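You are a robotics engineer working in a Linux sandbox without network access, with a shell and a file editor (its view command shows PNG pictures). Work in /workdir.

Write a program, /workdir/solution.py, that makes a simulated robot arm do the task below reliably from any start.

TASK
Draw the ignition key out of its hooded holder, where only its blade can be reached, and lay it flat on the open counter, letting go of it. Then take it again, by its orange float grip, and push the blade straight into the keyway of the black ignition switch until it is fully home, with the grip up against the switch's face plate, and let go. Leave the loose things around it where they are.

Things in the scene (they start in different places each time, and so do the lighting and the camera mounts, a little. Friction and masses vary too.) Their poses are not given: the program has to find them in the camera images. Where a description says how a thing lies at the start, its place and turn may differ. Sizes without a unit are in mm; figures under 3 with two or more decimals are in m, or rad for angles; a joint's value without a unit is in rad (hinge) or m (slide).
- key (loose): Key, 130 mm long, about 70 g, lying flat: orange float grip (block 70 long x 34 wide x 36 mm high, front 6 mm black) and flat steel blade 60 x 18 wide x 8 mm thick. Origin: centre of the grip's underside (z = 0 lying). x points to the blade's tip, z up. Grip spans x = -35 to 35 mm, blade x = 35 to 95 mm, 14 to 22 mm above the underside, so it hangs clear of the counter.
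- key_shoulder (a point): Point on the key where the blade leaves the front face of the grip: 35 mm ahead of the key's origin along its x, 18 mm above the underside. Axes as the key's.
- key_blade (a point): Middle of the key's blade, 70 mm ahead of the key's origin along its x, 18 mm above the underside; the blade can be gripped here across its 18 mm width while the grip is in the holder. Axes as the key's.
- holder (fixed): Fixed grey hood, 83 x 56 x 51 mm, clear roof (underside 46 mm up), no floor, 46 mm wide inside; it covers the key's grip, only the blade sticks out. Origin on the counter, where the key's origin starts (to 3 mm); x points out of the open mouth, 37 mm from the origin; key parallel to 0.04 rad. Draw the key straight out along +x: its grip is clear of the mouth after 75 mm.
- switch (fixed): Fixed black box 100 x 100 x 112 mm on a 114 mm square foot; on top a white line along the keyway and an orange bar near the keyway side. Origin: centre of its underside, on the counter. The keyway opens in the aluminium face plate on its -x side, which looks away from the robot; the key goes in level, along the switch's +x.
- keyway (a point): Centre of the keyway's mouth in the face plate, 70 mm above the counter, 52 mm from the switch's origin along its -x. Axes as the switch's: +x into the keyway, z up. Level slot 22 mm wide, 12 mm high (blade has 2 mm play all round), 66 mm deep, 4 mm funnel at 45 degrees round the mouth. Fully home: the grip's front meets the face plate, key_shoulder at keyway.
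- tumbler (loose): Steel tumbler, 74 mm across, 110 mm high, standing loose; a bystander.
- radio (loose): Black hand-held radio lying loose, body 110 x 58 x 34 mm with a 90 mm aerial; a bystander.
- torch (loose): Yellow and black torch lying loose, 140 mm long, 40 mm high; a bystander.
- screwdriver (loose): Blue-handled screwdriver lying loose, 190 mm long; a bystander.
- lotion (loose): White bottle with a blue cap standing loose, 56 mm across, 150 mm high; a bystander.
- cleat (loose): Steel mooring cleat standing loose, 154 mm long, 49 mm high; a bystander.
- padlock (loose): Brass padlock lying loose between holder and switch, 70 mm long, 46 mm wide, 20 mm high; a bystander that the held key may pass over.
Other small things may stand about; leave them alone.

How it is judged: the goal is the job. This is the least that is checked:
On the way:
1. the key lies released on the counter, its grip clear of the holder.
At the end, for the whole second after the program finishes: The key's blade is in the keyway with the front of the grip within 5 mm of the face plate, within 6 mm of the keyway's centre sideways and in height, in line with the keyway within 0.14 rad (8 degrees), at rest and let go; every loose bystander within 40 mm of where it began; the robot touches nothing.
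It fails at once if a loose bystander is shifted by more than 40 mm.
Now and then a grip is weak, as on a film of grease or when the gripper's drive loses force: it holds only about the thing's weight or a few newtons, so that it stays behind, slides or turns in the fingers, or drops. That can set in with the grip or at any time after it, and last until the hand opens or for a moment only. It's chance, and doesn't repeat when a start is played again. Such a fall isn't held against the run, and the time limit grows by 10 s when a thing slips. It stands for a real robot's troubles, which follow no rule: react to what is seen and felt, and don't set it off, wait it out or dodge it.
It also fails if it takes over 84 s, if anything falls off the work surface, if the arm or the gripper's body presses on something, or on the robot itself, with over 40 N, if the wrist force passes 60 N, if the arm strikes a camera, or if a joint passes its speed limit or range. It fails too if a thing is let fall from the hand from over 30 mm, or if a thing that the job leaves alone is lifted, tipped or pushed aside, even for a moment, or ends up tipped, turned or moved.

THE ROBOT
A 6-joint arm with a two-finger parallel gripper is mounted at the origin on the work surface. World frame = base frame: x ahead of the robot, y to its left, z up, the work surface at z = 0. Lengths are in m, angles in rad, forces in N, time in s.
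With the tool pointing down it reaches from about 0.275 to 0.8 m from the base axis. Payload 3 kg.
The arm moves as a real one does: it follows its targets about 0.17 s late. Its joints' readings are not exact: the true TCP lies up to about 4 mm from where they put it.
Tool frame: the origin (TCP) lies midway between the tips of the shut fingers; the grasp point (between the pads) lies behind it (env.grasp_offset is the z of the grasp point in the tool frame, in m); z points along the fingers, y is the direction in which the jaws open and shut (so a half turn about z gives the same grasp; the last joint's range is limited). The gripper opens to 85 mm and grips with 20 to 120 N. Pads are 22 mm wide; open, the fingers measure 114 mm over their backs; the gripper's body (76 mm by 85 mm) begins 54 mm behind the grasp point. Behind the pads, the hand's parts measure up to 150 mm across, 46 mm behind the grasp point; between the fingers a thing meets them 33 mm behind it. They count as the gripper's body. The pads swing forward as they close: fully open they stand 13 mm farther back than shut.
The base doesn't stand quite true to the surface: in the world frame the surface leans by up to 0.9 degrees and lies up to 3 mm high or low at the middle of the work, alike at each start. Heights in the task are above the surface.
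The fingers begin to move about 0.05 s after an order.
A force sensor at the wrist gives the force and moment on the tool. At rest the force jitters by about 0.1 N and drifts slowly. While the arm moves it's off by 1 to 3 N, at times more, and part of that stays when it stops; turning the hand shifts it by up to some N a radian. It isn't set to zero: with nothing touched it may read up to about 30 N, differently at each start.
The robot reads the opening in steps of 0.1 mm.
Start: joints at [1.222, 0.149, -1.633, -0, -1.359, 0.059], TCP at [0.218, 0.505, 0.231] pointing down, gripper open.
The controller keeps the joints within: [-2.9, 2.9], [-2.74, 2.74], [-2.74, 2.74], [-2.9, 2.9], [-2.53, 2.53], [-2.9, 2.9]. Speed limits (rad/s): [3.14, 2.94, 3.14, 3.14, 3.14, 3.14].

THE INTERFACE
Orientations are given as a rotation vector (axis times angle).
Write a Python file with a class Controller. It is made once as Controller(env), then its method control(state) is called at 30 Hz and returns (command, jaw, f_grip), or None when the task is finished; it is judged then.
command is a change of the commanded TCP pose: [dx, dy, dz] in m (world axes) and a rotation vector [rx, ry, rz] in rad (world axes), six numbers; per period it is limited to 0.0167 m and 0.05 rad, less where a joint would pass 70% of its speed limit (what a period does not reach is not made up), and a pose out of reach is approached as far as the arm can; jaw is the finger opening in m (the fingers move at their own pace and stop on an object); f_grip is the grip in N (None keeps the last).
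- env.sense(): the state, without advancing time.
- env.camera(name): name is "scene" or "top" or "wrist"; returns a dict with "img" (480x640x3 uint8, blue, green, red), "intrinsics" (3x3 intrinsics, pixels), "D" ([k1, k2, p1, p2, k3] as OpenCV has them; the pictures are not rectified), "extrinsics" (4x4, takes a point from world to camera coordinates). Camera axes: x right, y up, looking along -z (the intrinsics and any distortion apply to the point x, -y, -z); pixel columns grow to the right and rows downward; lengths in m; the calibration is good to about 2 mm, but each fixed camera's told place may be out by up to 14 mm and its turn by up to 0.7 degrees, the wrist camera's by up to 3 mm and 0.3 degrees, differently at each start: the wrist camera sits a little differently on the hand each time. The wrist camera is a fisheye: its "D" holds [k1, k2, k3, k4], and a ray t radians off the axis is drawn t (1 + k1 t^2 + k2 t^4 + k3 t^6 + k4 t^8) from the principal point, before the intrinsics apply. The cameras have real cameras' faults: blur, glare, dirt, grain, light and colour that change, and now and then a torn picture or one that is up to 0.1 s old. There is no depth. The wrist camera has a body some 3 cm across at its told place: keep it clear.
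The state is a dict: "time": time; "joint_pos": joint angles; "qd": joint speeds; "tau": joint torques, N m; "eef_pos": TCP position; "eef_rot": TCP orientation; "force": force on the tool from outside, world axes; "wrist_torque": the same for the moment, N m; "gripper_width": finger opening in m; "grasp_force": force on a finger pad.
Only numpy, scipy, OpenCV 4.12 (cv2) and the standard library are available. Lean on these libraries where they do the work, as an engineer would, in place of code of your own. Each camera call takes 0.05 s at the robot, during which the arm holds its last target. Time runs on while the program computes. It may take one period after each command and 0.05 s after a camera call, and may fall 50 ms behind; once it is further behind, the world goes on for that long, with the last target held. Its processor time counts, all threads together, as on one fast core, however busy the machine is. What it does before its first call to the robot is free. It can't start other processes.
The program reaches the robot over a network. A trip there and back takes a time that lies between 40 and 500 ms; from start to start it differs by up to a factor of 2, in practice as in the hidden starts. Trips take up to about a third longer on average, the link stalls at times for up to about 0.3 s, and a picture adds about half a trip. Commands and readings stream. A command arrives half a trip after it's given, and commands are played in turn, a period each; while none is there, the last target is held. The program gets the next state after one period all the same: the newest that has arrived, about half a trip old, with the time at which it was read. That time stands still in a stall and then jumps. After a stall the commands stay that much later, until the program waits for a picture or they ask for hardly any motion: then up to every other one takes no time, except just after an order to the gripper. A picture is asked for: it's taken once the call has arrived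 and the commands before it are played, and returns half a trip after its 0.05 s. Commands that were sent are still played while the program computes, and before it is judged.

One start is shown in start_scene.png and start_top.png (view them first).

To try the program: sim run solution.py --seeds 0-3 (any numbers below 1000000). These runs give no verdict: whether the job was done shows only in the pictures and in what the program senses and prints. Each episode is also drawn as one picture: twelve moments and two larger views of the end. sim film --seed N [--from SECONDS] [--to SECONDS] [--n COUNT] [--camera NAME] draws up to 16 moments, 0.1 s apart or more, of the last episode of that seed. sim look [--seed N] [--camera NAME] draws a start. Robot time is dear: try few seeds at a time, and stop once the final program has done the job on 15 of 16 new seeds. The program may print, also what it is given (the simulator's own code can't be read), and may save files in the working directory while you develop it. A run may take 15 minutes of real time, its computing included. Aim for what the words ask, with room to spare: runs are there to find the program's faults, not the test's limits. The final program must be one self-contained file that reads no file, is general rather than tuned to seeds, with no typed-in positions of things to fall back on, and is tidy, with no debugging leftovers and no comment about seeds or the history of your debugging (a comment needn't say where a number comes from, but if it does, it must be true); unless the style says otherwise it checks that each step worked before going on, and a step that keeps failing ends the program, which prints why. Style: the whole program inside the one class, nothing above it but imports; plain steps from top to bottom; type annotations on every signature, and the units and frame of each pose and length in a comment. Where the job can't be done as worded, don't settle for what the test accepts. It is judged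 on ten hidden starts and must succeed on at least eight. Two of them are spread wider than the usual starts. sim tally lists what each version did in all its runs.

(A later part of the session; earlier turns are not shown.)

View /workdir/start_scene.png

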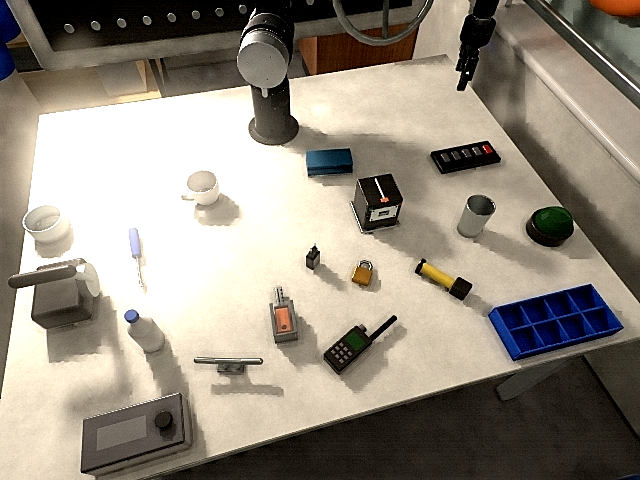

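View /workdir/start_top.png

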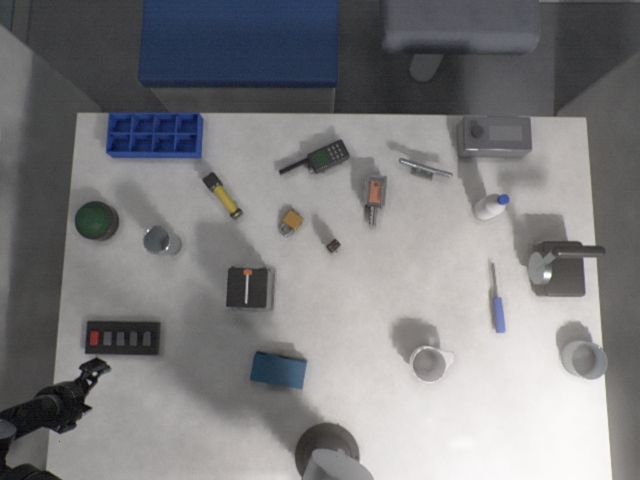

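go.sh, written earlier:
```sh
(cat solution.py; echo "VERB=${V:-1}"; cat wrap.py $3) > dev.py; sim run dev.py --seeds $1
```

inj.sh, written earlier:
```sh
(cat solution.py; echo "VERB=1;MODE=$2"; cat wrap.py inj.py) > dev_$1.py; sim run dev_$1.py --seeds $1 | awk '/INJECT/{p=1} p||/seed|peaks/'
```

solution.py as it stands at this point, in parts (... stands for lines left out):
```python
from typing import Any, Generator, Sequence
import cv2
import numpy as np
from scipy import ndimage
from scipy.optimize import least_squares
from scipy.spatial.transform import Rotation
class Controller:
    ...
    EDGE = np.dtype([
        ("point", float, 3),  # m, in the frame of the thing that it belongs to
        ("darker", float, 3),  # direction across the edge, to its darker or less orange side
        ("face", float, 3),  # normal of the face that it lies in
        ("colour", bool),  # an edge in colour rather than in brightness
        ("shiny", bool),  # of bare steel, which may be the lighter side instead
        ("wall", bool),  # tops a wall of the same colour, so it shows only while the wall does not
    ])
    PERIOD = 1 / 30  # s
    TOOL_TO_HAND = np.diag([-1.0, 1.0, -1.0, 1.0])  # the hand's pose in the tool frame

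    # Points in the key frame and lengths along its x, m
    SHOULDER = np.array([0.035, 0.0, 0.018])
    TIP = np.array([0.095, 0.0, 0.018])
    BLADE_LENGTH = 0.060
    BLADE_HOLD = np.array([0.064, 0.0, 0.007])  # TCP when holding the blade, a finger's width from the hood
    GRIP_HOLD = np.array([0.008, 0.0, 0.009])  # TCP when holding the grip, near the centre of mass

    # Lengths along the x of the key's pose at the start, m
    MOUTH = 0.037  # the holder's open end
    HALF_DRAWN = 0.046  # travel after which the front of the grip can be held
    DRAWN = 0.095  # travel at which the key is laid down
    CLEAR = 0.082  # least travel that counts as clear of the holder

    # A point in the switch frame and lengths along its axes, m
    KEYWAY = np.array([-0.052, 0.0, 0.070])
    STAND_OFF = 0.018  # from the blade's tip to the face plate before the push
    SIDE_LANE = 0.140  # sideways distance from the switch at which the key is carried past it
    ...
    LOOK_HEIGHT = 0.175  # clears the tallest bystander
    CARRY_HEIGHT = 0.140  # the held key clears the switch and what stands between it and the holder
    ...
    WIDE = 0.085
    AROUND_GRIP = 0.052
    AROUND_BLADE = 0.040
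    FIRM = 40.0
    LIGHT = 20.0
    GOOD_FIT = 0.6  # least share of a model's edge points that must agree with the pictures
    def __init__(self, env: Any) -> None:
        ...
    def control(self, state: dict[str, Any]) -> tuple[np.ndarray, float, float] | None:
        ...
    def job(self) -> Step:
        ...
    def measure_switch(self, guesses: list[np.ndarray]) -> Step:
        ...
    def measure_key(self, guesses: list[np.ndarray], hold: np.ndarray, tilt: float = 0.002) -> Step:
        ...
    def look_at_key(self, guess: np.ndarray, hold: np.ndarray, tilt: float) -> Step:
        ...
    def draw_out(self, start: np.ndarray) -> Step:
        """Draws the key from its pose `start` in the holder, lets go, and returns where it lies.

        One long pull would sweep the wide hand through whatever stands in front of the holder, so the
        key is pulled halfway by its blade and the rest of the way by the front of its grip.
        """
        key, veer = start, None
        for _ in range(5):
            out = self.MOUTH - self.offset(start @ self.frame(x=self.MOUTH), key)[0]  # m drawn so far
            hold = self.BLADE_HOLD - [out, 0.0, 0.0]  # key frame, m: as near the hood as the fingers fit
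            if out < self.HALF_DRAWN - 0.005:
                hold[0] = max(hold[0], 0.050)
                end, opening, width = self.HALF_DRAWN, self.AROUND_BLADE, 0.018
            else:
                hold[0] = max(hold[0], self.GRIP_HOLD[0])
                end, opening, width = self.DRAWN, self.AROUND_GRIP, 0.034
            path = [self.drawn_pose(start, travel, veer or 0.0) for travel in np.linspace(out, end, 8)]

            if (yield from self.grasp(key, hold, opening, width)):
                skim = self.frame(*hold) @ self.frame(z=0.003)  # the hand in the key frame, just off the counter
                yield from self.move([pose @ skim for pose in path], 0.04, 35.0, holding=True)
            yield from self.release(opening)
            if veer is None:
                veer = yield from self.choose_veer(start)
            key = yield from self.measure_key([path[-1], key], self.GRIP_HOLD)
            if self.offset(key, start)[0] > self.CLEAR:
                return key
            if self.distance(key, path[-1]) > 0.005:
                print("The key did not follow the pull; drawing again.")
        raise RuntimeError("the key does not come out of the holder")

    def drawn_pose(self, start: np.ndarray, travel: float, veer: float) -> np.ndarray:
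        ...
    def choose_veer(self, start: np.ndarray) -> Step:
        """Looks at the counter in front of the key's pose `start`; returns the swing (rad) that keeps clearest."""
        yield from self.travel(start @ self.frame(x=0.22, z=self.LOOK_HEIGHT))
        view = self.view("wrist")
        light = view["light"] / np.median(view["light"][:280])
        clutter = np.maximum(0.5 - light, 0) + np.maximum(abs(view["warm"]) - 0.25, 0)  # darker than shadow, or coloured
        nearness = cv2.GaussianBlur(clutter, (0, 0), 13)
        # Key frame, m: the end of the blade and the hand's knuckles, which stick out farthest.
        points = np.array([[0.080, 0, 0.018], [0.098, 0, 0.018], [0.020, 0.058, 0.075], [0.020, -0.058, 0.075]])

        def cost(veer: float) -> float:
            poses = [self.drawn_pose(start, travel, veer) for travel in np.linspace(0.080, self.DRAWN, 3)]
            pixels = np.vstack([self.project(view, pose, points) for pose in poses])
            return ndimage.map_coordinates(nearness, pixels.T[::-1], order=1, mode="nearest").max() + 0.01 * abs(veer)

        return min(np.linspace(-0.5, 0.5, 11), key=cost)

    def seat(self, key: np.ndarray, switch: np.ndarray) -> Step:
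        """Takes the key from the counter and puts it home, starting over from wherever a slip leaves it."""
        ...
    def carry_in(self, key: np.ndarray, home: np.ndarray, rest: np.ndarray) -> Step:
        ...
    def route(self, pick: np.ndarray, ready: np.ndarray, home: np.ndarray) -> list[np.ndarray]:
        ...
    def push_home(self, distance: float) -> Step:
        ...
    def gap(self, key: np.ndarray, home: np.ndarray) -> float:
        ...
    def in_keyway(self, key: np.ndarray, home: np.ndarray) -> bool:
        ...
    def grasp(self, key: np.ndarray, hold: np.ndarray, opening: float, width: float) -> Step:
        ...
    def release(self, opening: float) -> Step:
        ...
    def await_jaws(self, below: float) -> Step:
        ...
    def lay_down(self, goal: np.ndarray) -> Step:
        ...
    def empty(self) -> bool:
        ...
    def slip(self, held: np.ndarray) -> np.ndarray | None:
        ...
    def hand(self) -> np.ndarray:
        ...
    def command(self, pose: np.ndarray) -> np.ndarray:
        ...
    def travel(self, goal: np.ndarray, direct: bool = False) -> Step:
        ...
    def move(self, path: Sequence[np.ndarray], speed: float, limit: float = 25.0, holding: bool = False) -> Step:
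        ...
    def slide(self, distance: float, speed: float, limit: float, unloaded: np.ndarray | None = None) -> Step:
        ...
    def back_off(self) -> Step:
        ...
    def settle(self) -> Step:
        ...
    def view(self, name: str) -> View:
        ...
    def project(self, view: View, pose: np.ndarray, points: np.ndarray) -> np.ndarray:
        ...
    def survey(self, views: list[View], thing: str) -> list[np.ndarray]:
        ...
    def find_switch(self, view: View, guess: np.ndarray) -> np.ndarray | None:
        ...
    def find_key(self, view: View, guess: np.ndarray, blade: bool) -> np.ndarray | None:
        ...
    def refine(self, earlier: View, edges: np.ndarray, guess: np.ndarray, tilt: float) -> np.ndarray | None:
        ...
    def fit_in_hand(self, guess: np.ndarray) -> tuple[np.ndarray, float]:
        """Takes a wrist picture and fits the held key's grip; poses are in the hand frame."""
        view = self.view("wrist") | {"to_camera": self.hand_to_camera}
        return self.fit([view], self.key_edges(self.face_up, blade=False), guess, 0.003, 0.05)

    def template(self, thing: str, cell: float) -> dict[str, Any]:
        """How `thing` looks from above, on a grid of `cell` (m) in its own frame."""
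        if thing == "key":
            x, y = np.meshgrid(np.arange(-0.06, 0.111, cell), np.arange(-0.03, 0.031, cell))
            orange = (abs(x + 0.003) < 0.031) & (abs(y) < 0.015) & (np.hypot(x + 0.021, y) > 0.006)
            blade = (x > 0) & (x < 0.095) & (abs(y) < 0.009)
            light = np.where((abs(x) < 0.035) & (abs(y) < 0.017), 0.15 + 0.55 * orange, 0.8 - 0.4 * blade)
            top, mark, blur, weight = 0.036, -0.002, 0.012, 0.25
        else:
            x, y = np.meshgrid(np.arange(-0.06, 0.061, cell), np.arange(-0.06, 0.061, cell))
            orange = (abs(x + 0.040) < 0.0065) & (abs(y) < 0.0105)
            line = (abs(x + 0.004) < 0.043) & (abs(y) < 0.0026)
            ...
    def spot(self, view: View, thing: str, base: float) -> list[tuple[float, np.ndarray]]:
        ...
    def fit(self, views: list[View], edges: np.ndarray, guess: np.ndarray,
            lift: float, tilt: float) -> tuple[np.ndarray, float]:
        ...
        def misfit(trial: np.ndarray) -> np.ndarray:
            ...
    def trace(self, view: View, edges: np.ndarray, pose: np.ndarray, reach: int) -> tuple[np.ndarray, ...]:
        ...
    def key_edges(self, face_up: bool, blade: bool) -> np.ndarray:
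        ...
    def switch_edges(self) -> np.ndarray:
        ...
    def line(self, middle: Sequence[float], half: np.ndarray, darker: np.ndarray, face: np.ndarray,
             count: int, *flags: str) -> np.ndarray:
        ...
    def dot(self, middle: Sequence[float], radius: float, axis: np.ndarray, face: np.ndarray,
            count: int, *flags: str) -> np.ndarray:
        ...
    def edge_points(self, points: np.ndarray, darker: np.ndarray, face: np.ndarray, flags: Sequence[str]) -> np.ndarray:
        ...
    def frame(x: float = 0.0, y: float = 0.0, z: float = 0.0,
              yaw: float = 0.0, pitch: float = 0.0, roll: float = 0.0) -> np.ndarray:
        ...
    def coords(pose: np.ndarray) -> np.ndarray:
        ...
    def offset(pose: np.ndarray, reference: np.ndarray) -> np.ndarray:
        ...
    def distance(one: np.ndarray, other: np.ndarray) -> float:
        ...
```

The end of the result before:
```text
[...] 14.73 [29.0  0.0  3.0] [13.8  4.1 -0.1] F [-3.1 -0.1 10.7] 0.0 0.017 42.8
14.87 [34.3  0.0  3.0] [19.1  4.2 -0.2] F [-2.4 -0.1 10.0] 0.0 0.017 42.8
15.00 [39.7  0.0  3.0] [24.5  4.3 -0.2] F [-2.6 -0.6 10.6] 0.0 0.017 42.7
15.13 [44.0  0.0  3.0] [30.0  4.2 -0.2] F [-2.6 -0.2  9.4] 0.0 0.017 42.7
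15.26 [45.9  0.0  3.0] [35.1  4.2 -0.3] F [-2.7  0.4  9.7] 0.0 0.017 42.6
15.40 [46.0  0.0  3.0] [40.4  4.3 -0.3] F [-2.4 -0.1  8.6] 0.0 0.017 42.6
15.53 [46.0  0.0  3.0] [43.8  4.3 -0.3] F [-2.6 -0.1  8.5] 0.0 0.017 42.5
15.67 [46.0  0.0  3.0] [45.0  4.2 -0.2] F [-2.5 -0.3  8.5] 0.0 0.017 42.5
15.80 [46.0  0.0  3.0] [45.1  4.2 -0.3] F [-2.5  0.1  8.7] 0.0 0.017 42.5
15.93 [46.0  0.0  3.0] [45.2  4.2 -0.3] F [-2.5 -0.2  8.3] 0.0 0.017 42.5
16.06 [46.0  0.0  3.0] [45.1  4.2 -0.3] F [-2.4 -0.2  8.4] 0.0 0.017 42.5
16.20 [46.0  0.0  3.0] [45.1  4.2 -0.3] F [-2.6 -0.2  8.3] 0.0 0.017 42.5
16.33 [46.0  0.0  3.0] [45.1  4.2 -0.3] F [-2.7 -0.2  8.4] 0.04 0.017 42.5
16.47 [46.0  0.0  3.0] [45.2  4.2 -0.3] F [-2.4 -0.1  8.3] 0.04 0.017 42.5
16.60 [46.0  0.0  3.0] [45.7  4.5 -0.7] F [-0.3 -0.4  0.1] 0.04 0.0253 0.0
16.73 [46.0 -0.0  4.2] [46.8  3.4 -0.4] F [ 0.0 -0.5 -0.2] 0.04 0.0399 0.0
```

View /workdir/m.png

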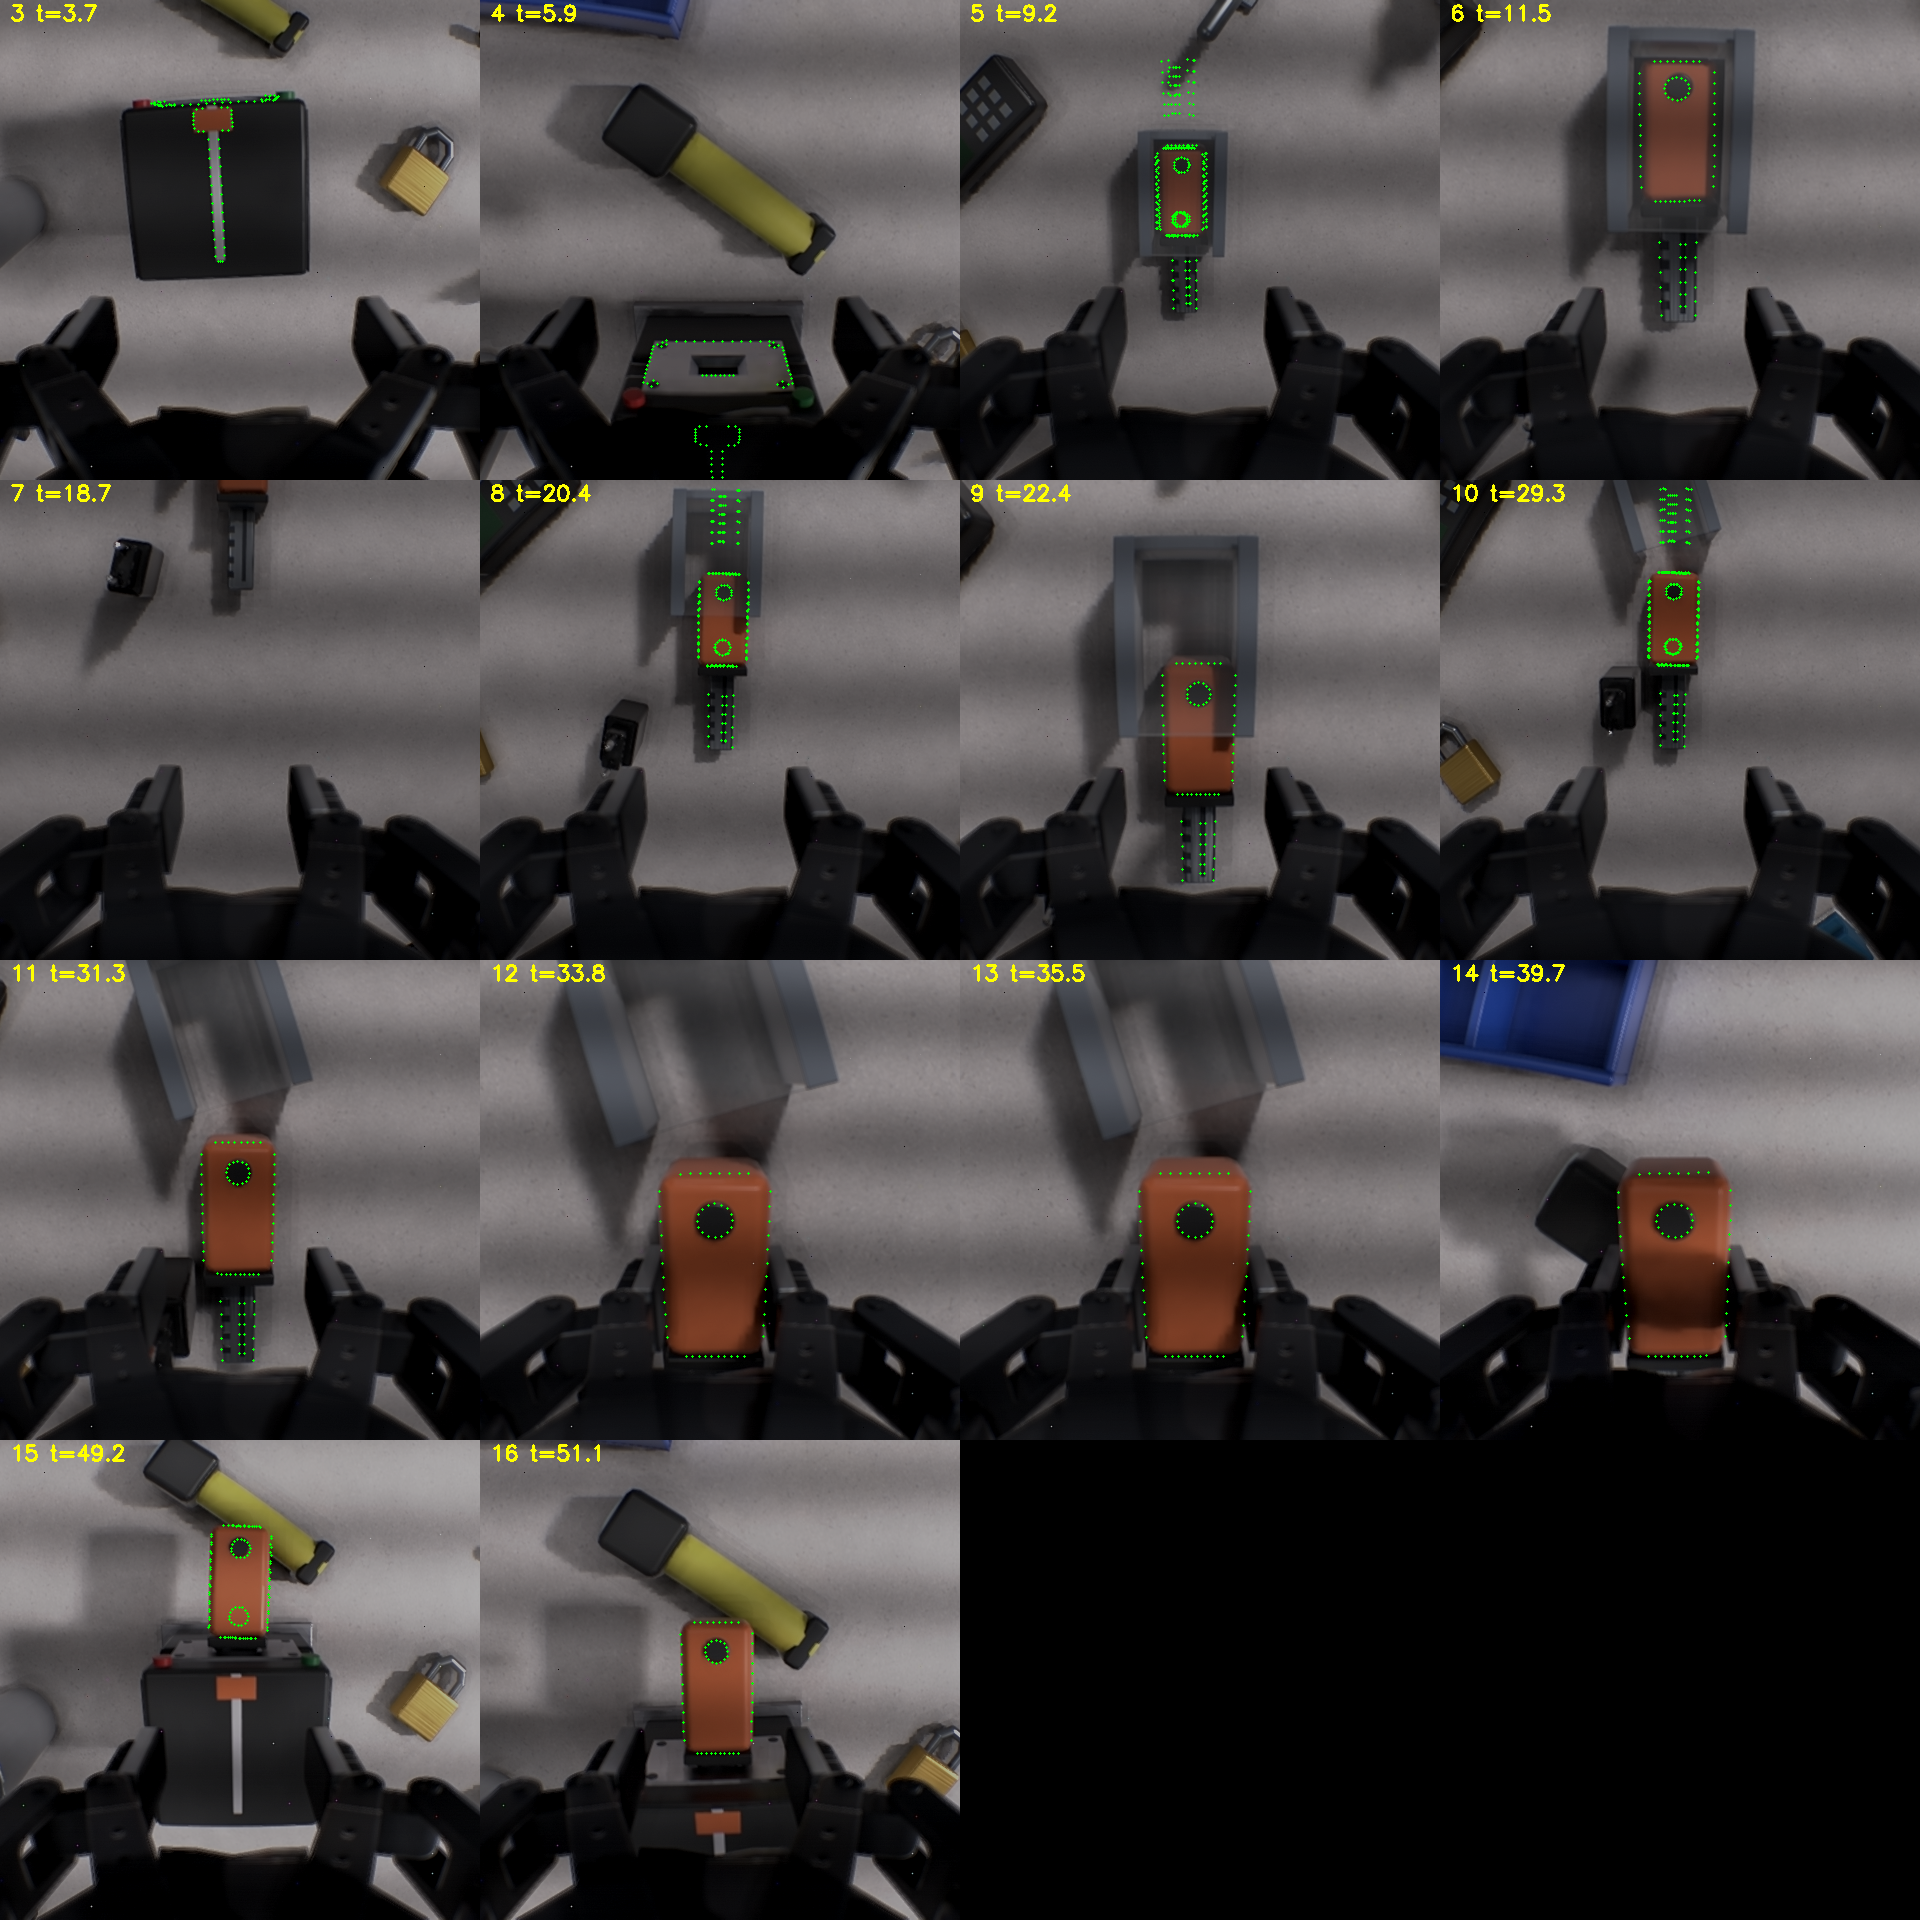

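```bash
cd /workdir; python3 - <<'E'
s=open('solution.py').read()
def rep(a,b,n=1):
    global s
    assert s.count(a)==n,(a,s.count(a))
    s=s.replace(a,b)
a=s.index("                skim = ");b=s.index("            yield from self.release(opening)\n            if veer")
s=s[:a]+'''                lift = self.frame(z=0.004)
                hands = [self.frame(z=key[2, 3] - pose[2, 3]) @ pose @ self.frame(*hold) for pose in path]
                yield from self.move([lift @ self.target], 0.03, 40.0)
                yield from self.settle()
                if (yield from self.move([lift @ hand for hand in hands], 0.05, holding=True)):
                    yield from self.move([self.frame(z=0.001) @ hands[-1]], 0.01)
'''+s[b:]
a=s.index("        view = self.view(\"wrist\")\n        light =");b=s.index("    def seat(")
s=s[:a]+'''        view = self.view("wrist")
        dark = np.maximum(0.5 - view["light"] / np.median(view["light"][:280]), 0)  # darker than a shadow
        clutter = dark + np.maximum(abs(view["warm"]) - 0.25, 0)
        lane = np.array([[0.03, 0.026, 0.018], [0.146, 0.018, 0.018], [0.146, -0.018, 0.018], [0.03, -0.026, 0.018]])
        cv2.fillConvexPoly(clutter, self.project(view, start, lane).astype(np.int32), 0)  # the half-drawn key itself
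        nearness = cv2.GaussianBlur(clutter, (0, 0), 13)
        outline = np.vstack([self.OUTLINE, self.OUTLINE * [1, -1, 1]])

        def cost(veer: float) -> float:
            poses = [self.drawn_pose(start, travel, veer) for travel in np.linspace(0.060, self.DRAWN, 5)]
            pixels = np.vstack([self.project(view, pose, outline) for pose in poses])
            return ndimage.map_coordinates(nearness, pixels.T[::-1], order=1, mode="nearest").max() + 0.01 * abs(veer)

        return min(np.linspace(-0.5, 0.5, 11), key=cost)

'''+s[b:]
rep('''near the centre of mass
''','''near the centre of mass
    OUTLINE = np.array([  # one side of the key and of the hand that draws it
        [0.095, 0.009, 0.018], [0.065, 0.009, 0.018], [0.035, 0.017, 0.018],  # blade and grip
        [0.029, 0.041, 0.030], [0.028, 0.064, 0.075], [0.0, 0.064, 0.075],  # finger and knuckle
    ])
''')
rep("            if self.distance(key, path[-1]) > 0.005:","            if self.offset(key, path[-1])[0] < -0.005:")
open('solution.py','w').write(s)
E
cat > a.py <<'E'
import pickle,numpy as np,glob,cv2,sys
from solution import Controller
class E:
    def camera(s,n):return s.r
class C(Controller):
    def travel(s,*a):
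        return;yield
e=E();c=C(e);o=[]
for f in sys.argv[1:]:
    e.r=[p for p in pickle.load(open(f,'rb'))[0] if 'start' in p][0];c.state=e.r['st'];S=e.r['start']
    try:next(c.choose_veer(S))
    except StopIteration as x:v=x.value
    im=cv2.convertScaleAbs(e.r['img'],alpha=1.3);w=c.view('wrist')
    for t in np.linspace(.06,.095,5):
        for q in c.project(w,c.drawn_pose(S,t,v),np.vstack([c.OUTLINE,c.OUTLINE*[1,-1,1]])):cv2.circle(im,tuple(q.astype(int)),2,(0,255,0),-1)
    print(f,v);o.append(im[:300,90:550])
while len(o)%3:o.append(o[0]*0)
cv2.imwrite('m.png',np.vstack([np.hstack(o[i:i+3]) for i in range(0,len(o),3)]))
E
python3 a.py d/r29_* d/r30_* d/r31_*
```

View /workdir/m.png

```text
d/r29_29825_4887.pk 0.0
d/r30_31247_5015.pk -0.09999999999999998
d/r31_359_10145.pk 0.4
```

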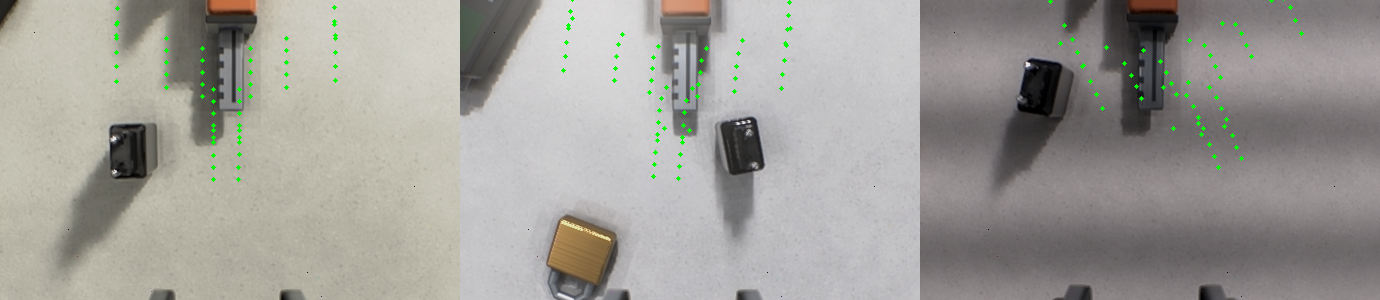

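```bash
cd /workdir; cat >> wrap.py <<'E'
    def seat(s,*a):
        yield from super().seat(*a); s.env.camera('scene')
E
cat >> inj.py <<'E'
    def fit_in_hand(s,g):
        r=super().fit_in_hand(g); s.arm('lift'); return r
E
cat > ba.py <<'E'
import pickle,sys,cv2,numpy as np
o=[]
for f in sys.argv[1:]:
    P=[p['img'] for p in pickle.load(open(f,'rb'))[0] if p['cam']=='scene']
    a,b=(cv2.GaussianBlur(x.mean(2).astype(np.float32),(0,0),.6)[190:330,250:400] for x in (P[0],P[-1]));b*=np.median(a)/np.median(b)
    o.append(cv2.resize((np.dstack([a,a,b])*170/np.median(a)).clip(0,255).astype(np.uint8),None,fx=3,fy=3,interpolation=cv2.INTER_CUBIC))
while len(o)%4:o.append(o[0]*0)
cv2.imwrite('m.png',np.vstack([np.hstack(o[i:i+4]) for i in range(0,len(o),4)]))
E
for s in 174 15 242 141; do V=0 sh go.sh $s | grep -v drawn; done; sh inj.sh 212 "('lift',0,.037,.9)"; python3 ba.py $(ls -tr d/r*.pk | tail -5)
```

View /workdir/m.png

```text
seed 174: ran (55.14 s, 2.49 s of it while the program computed)
  peaks (forces smoothed over 0.04 s; joint_speed as a share of its limit): {'wrist_N': 18.81, 'joint_speed': 0.28}
  printed:
     11.0 fit 82 2 [ 0.6206 -0.1371 -0.0048  2.5257 -0.0002 -0.0001] 0.71
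     16.5 release dF [1.1 1.2 1.2]
     19.2 veer 0.4
     28.3 release dF [2.4 2.  1.3]
     48.5 push True past home mm [-0.3 -0.1  2.2] Fmax [0.8 0.5 0.8] [-18.3  -1.2  -3.6] end [-18.3  -1.2  -3.6]
     48.5 release dF [18.1  5.9  3.9]
     51.3 find True [0.76, 0.6] [ 0.6861  0.3169  0.0503 -2.9223]
     53.2 key-home [-0.6  1.  -4. ] [-0.02  -0.067  0.016]
    The key is home, 0.7 mm from the face plate as measured.
    d/r32_1905_10145.pk
1 run
seed 15: ran (58.12 s, 2.82 s of it while the program computed)
  peaks (forces smoothed over 0.04 s; joint_speed as a share of its limit): {'wrist_N': 15.86, 'joint_speed': 0.2}
  printed:
     18.2 release dF [1.3 1.7 1. ]
     21.1 veer -0.3
     31.4 release dF [1.5 1.3 1.9]
     51.7 push True past home mm [-0.3  0.   1.6] Fmax [0.2 4.8 0.6] [-13.6  -0.7  -2.7] end [-13.6   3.   -2.7]
     51.7 release dF [13.6  2.9  3. ]
     56.0 key-home [ 0.6 -1.6 -3.4] [ 0.04  -0.115  0.012]
    The key is home, 0.4 mm from the face plate as measured.
    d/r33_3200_1664.pk
1 run
seed 242: ran (56.41 s, 2.12 s of it while the program computed)
  peaks (forces smoothed over 0.04 s; joint_speed as a share of its limit): {'wrist_N': 20.56, 'joint_speed': 0.22}
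  printed:
     17.2 release dF [1.5 1.  1.2]
     20.1 veer -0.3
     30.2 release dF [2.9 1.9 4.4]
     50.1 push True past home mm [ 0.3 -0.6  1.5] Fmax [0.5 0.8 0.6] [-13.9  -0.4  -3.5] end [-13.9   0.7  -3.5]
     50.1 release dF [13.9  2.4  3.2]
     52.1 find True [0.72, 0.6] [0.664  0.2896 0.0496 3.0423]
     54.3 key-home [-0.1 -0.4 -4.4] [ 0.028 -0.086  0.016]
    The key is home, 0.3 mm from the face plate as measured.
    d/r34_4677_3281.pk
1 run
seed 141: ran (56.9 s, 2.7 s of it while the program computed)
  peaks (forces smoothed over 0.04 s; joint_speed as a share of its limit): {'wrist_N': 18.63, 'joint_speed': 0.21}
  printed:
     17.8 release dF [1.1 1.3 1.2]
     20.6 veer 0.4
     30.7 release dF [ 4.  3. 13.]
     50.8 push True past home mm [-0.7 -1.   1.6] Fmax [0.7 1.6 0.8] [-14.4  -0.3  -1.9] end [-14.4   1.6  -1.8]
     50.8 release dF [15.   2.8  2.4]
     54.8 key-home [ 0.1 -1.6 -4.7] [ 0.006 -0.092 -0.009]
    The key is home, 0.0 mm from the face plate as measured.
    d/r35_6148_4899.pk
1 run
seed 212: ran (65.58 s, 2.78 s of it while the program computed)
  peaks (forces smoothed over 0.04 s; joint_speed as a share of its limit): {'wrist_N': 43.26, 'joint_speed': 0.27}
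seed 212 drawn, picture: /workdir/pics/film_62_212.png
```

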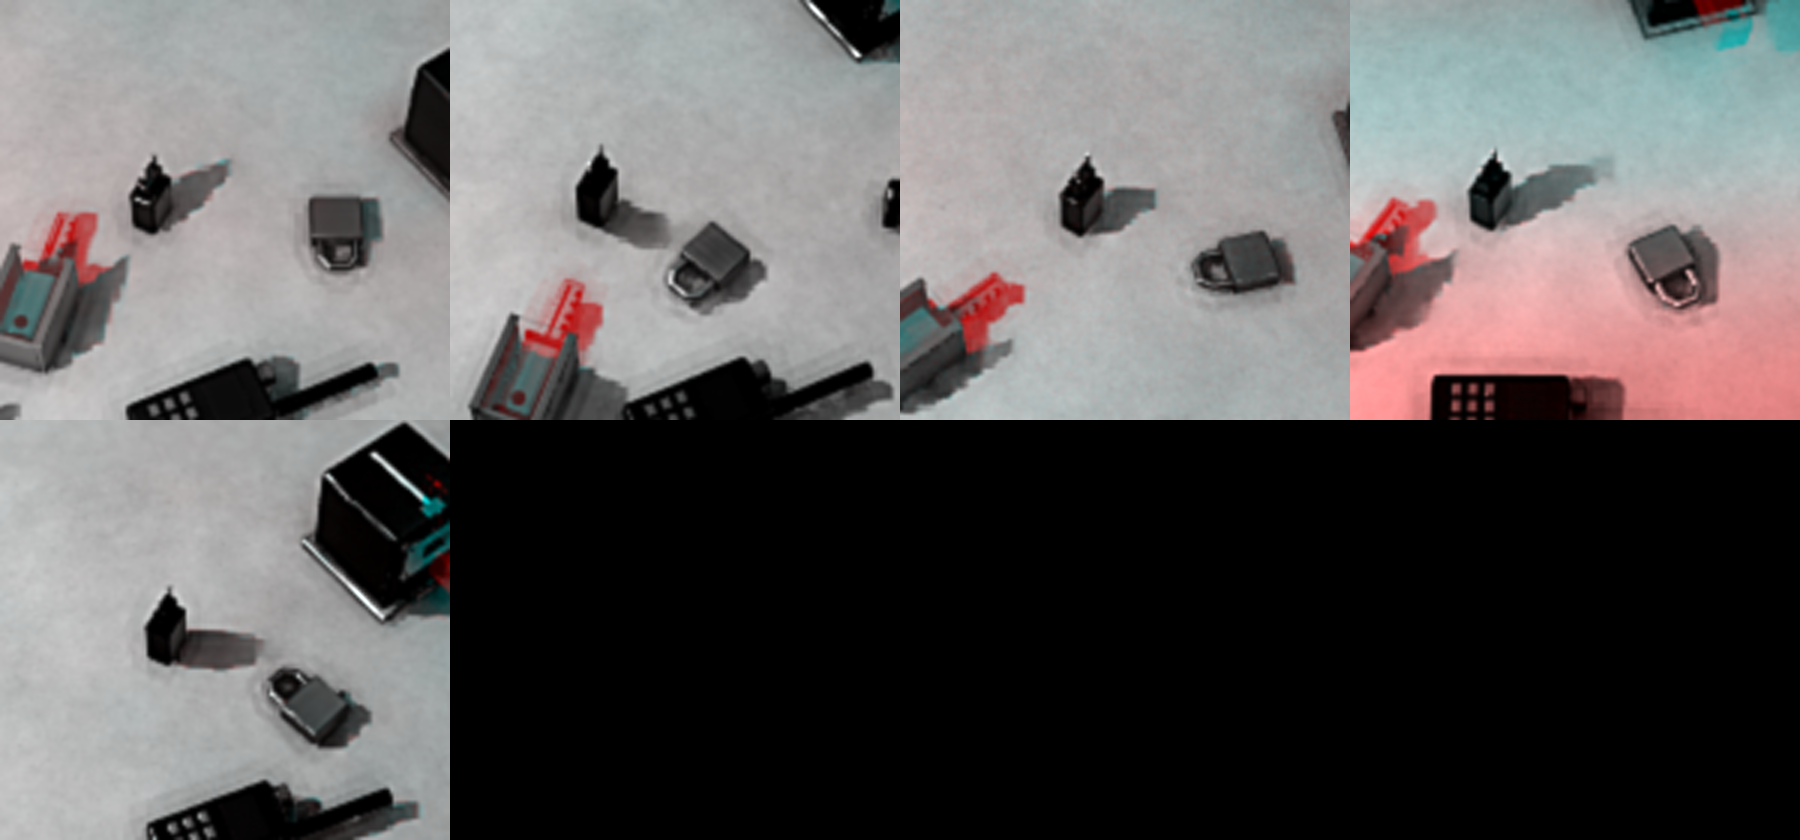

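```bash
cd /workdir; f=$(ls -t d/r*.pk | head -1); python3 - $f <<'E'
import pickle,sys,numpy as np
pics,log,fits=pickle.load(open(sys.argv[1],'rb'));F=np.array([l[0]['force'][2] for l in log]);i=F.argmax();print(log[i][0]['time'],log[-1][0]['time'])
for st,T,j in log[i-75:i+25:4]:print(round(st['time'],2),round(T[2,3]*1e3,1),round(st['eef_pos'][2]*1e3,1),round(st['force'][2]-F[0],1),j,round(st['gripper_width'],4),round(st['grasp_force'],1))
E
```

```text
39.9833 63.525
36.89 12.2 9.5 -0.5 0.0 0.0338 11.7
37.02 17.5 9.5 0.2 0.0 0.037 0.0
37.16 20.6 9.5 -0.0 0.0 0.037 0.0
37.29 20.8 9.9 -0.2 0.0 0.037 0.0
37.42 20.8 14.8 0.4 0.0 0.037 0.0
37.52 20.8 17.8 -0.1 0.0 0.037 0.0
37.7 20.8 19.6 -0.4 0.0 0.037 0.0
37.82 20.8 19.7 -0.5 0.0 0.037 0.0
37.96 20.8 20.3 -1.1 0.0 0.0329 39.9
38.09 20.8 20.7 -0.7 0.0 0.0329 39.9
38.83 20.6 21.2 -0.9 0.0 0.0329 39.9
38.96 19.9 21.2 -0.7 0.0 0.0329 39.9
39.09 19.0 21.3 -0.5 0.0 0.0329 39.9
39.21 18.0 21.2 -0.7 0.0 0.0329 39.9
39.35 17.1 21.3 -0.7 0.0 0.0329 39.9
39.48 16.2 21.3 -0.7 0.0 0.0329 39.9
39.61 15.2 21.2 -1.0 0.0 0.0329 39.9
39.76 19.9 19.9 22.1 0.0 0.0329 42.6
39.88 19.9 19.9 38.1 0.0 0.0329 44.3
40.02 19.9 19.9 34.7 0.052 0.0329 44.1
40.15 19.9 20.0 7.3 0.052 0.0329 40.8
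40.29 19.9 20.1 -0.3 0.052 0.0425 0.0
40.42 23.5 20.0 -0.0 0.052 0.052 0.0
40.55 44.8 20.2 0.1 0.052 0.052 0.0
40.68 83.9 20.7 -0.0 0.052 0.052 0.0
```

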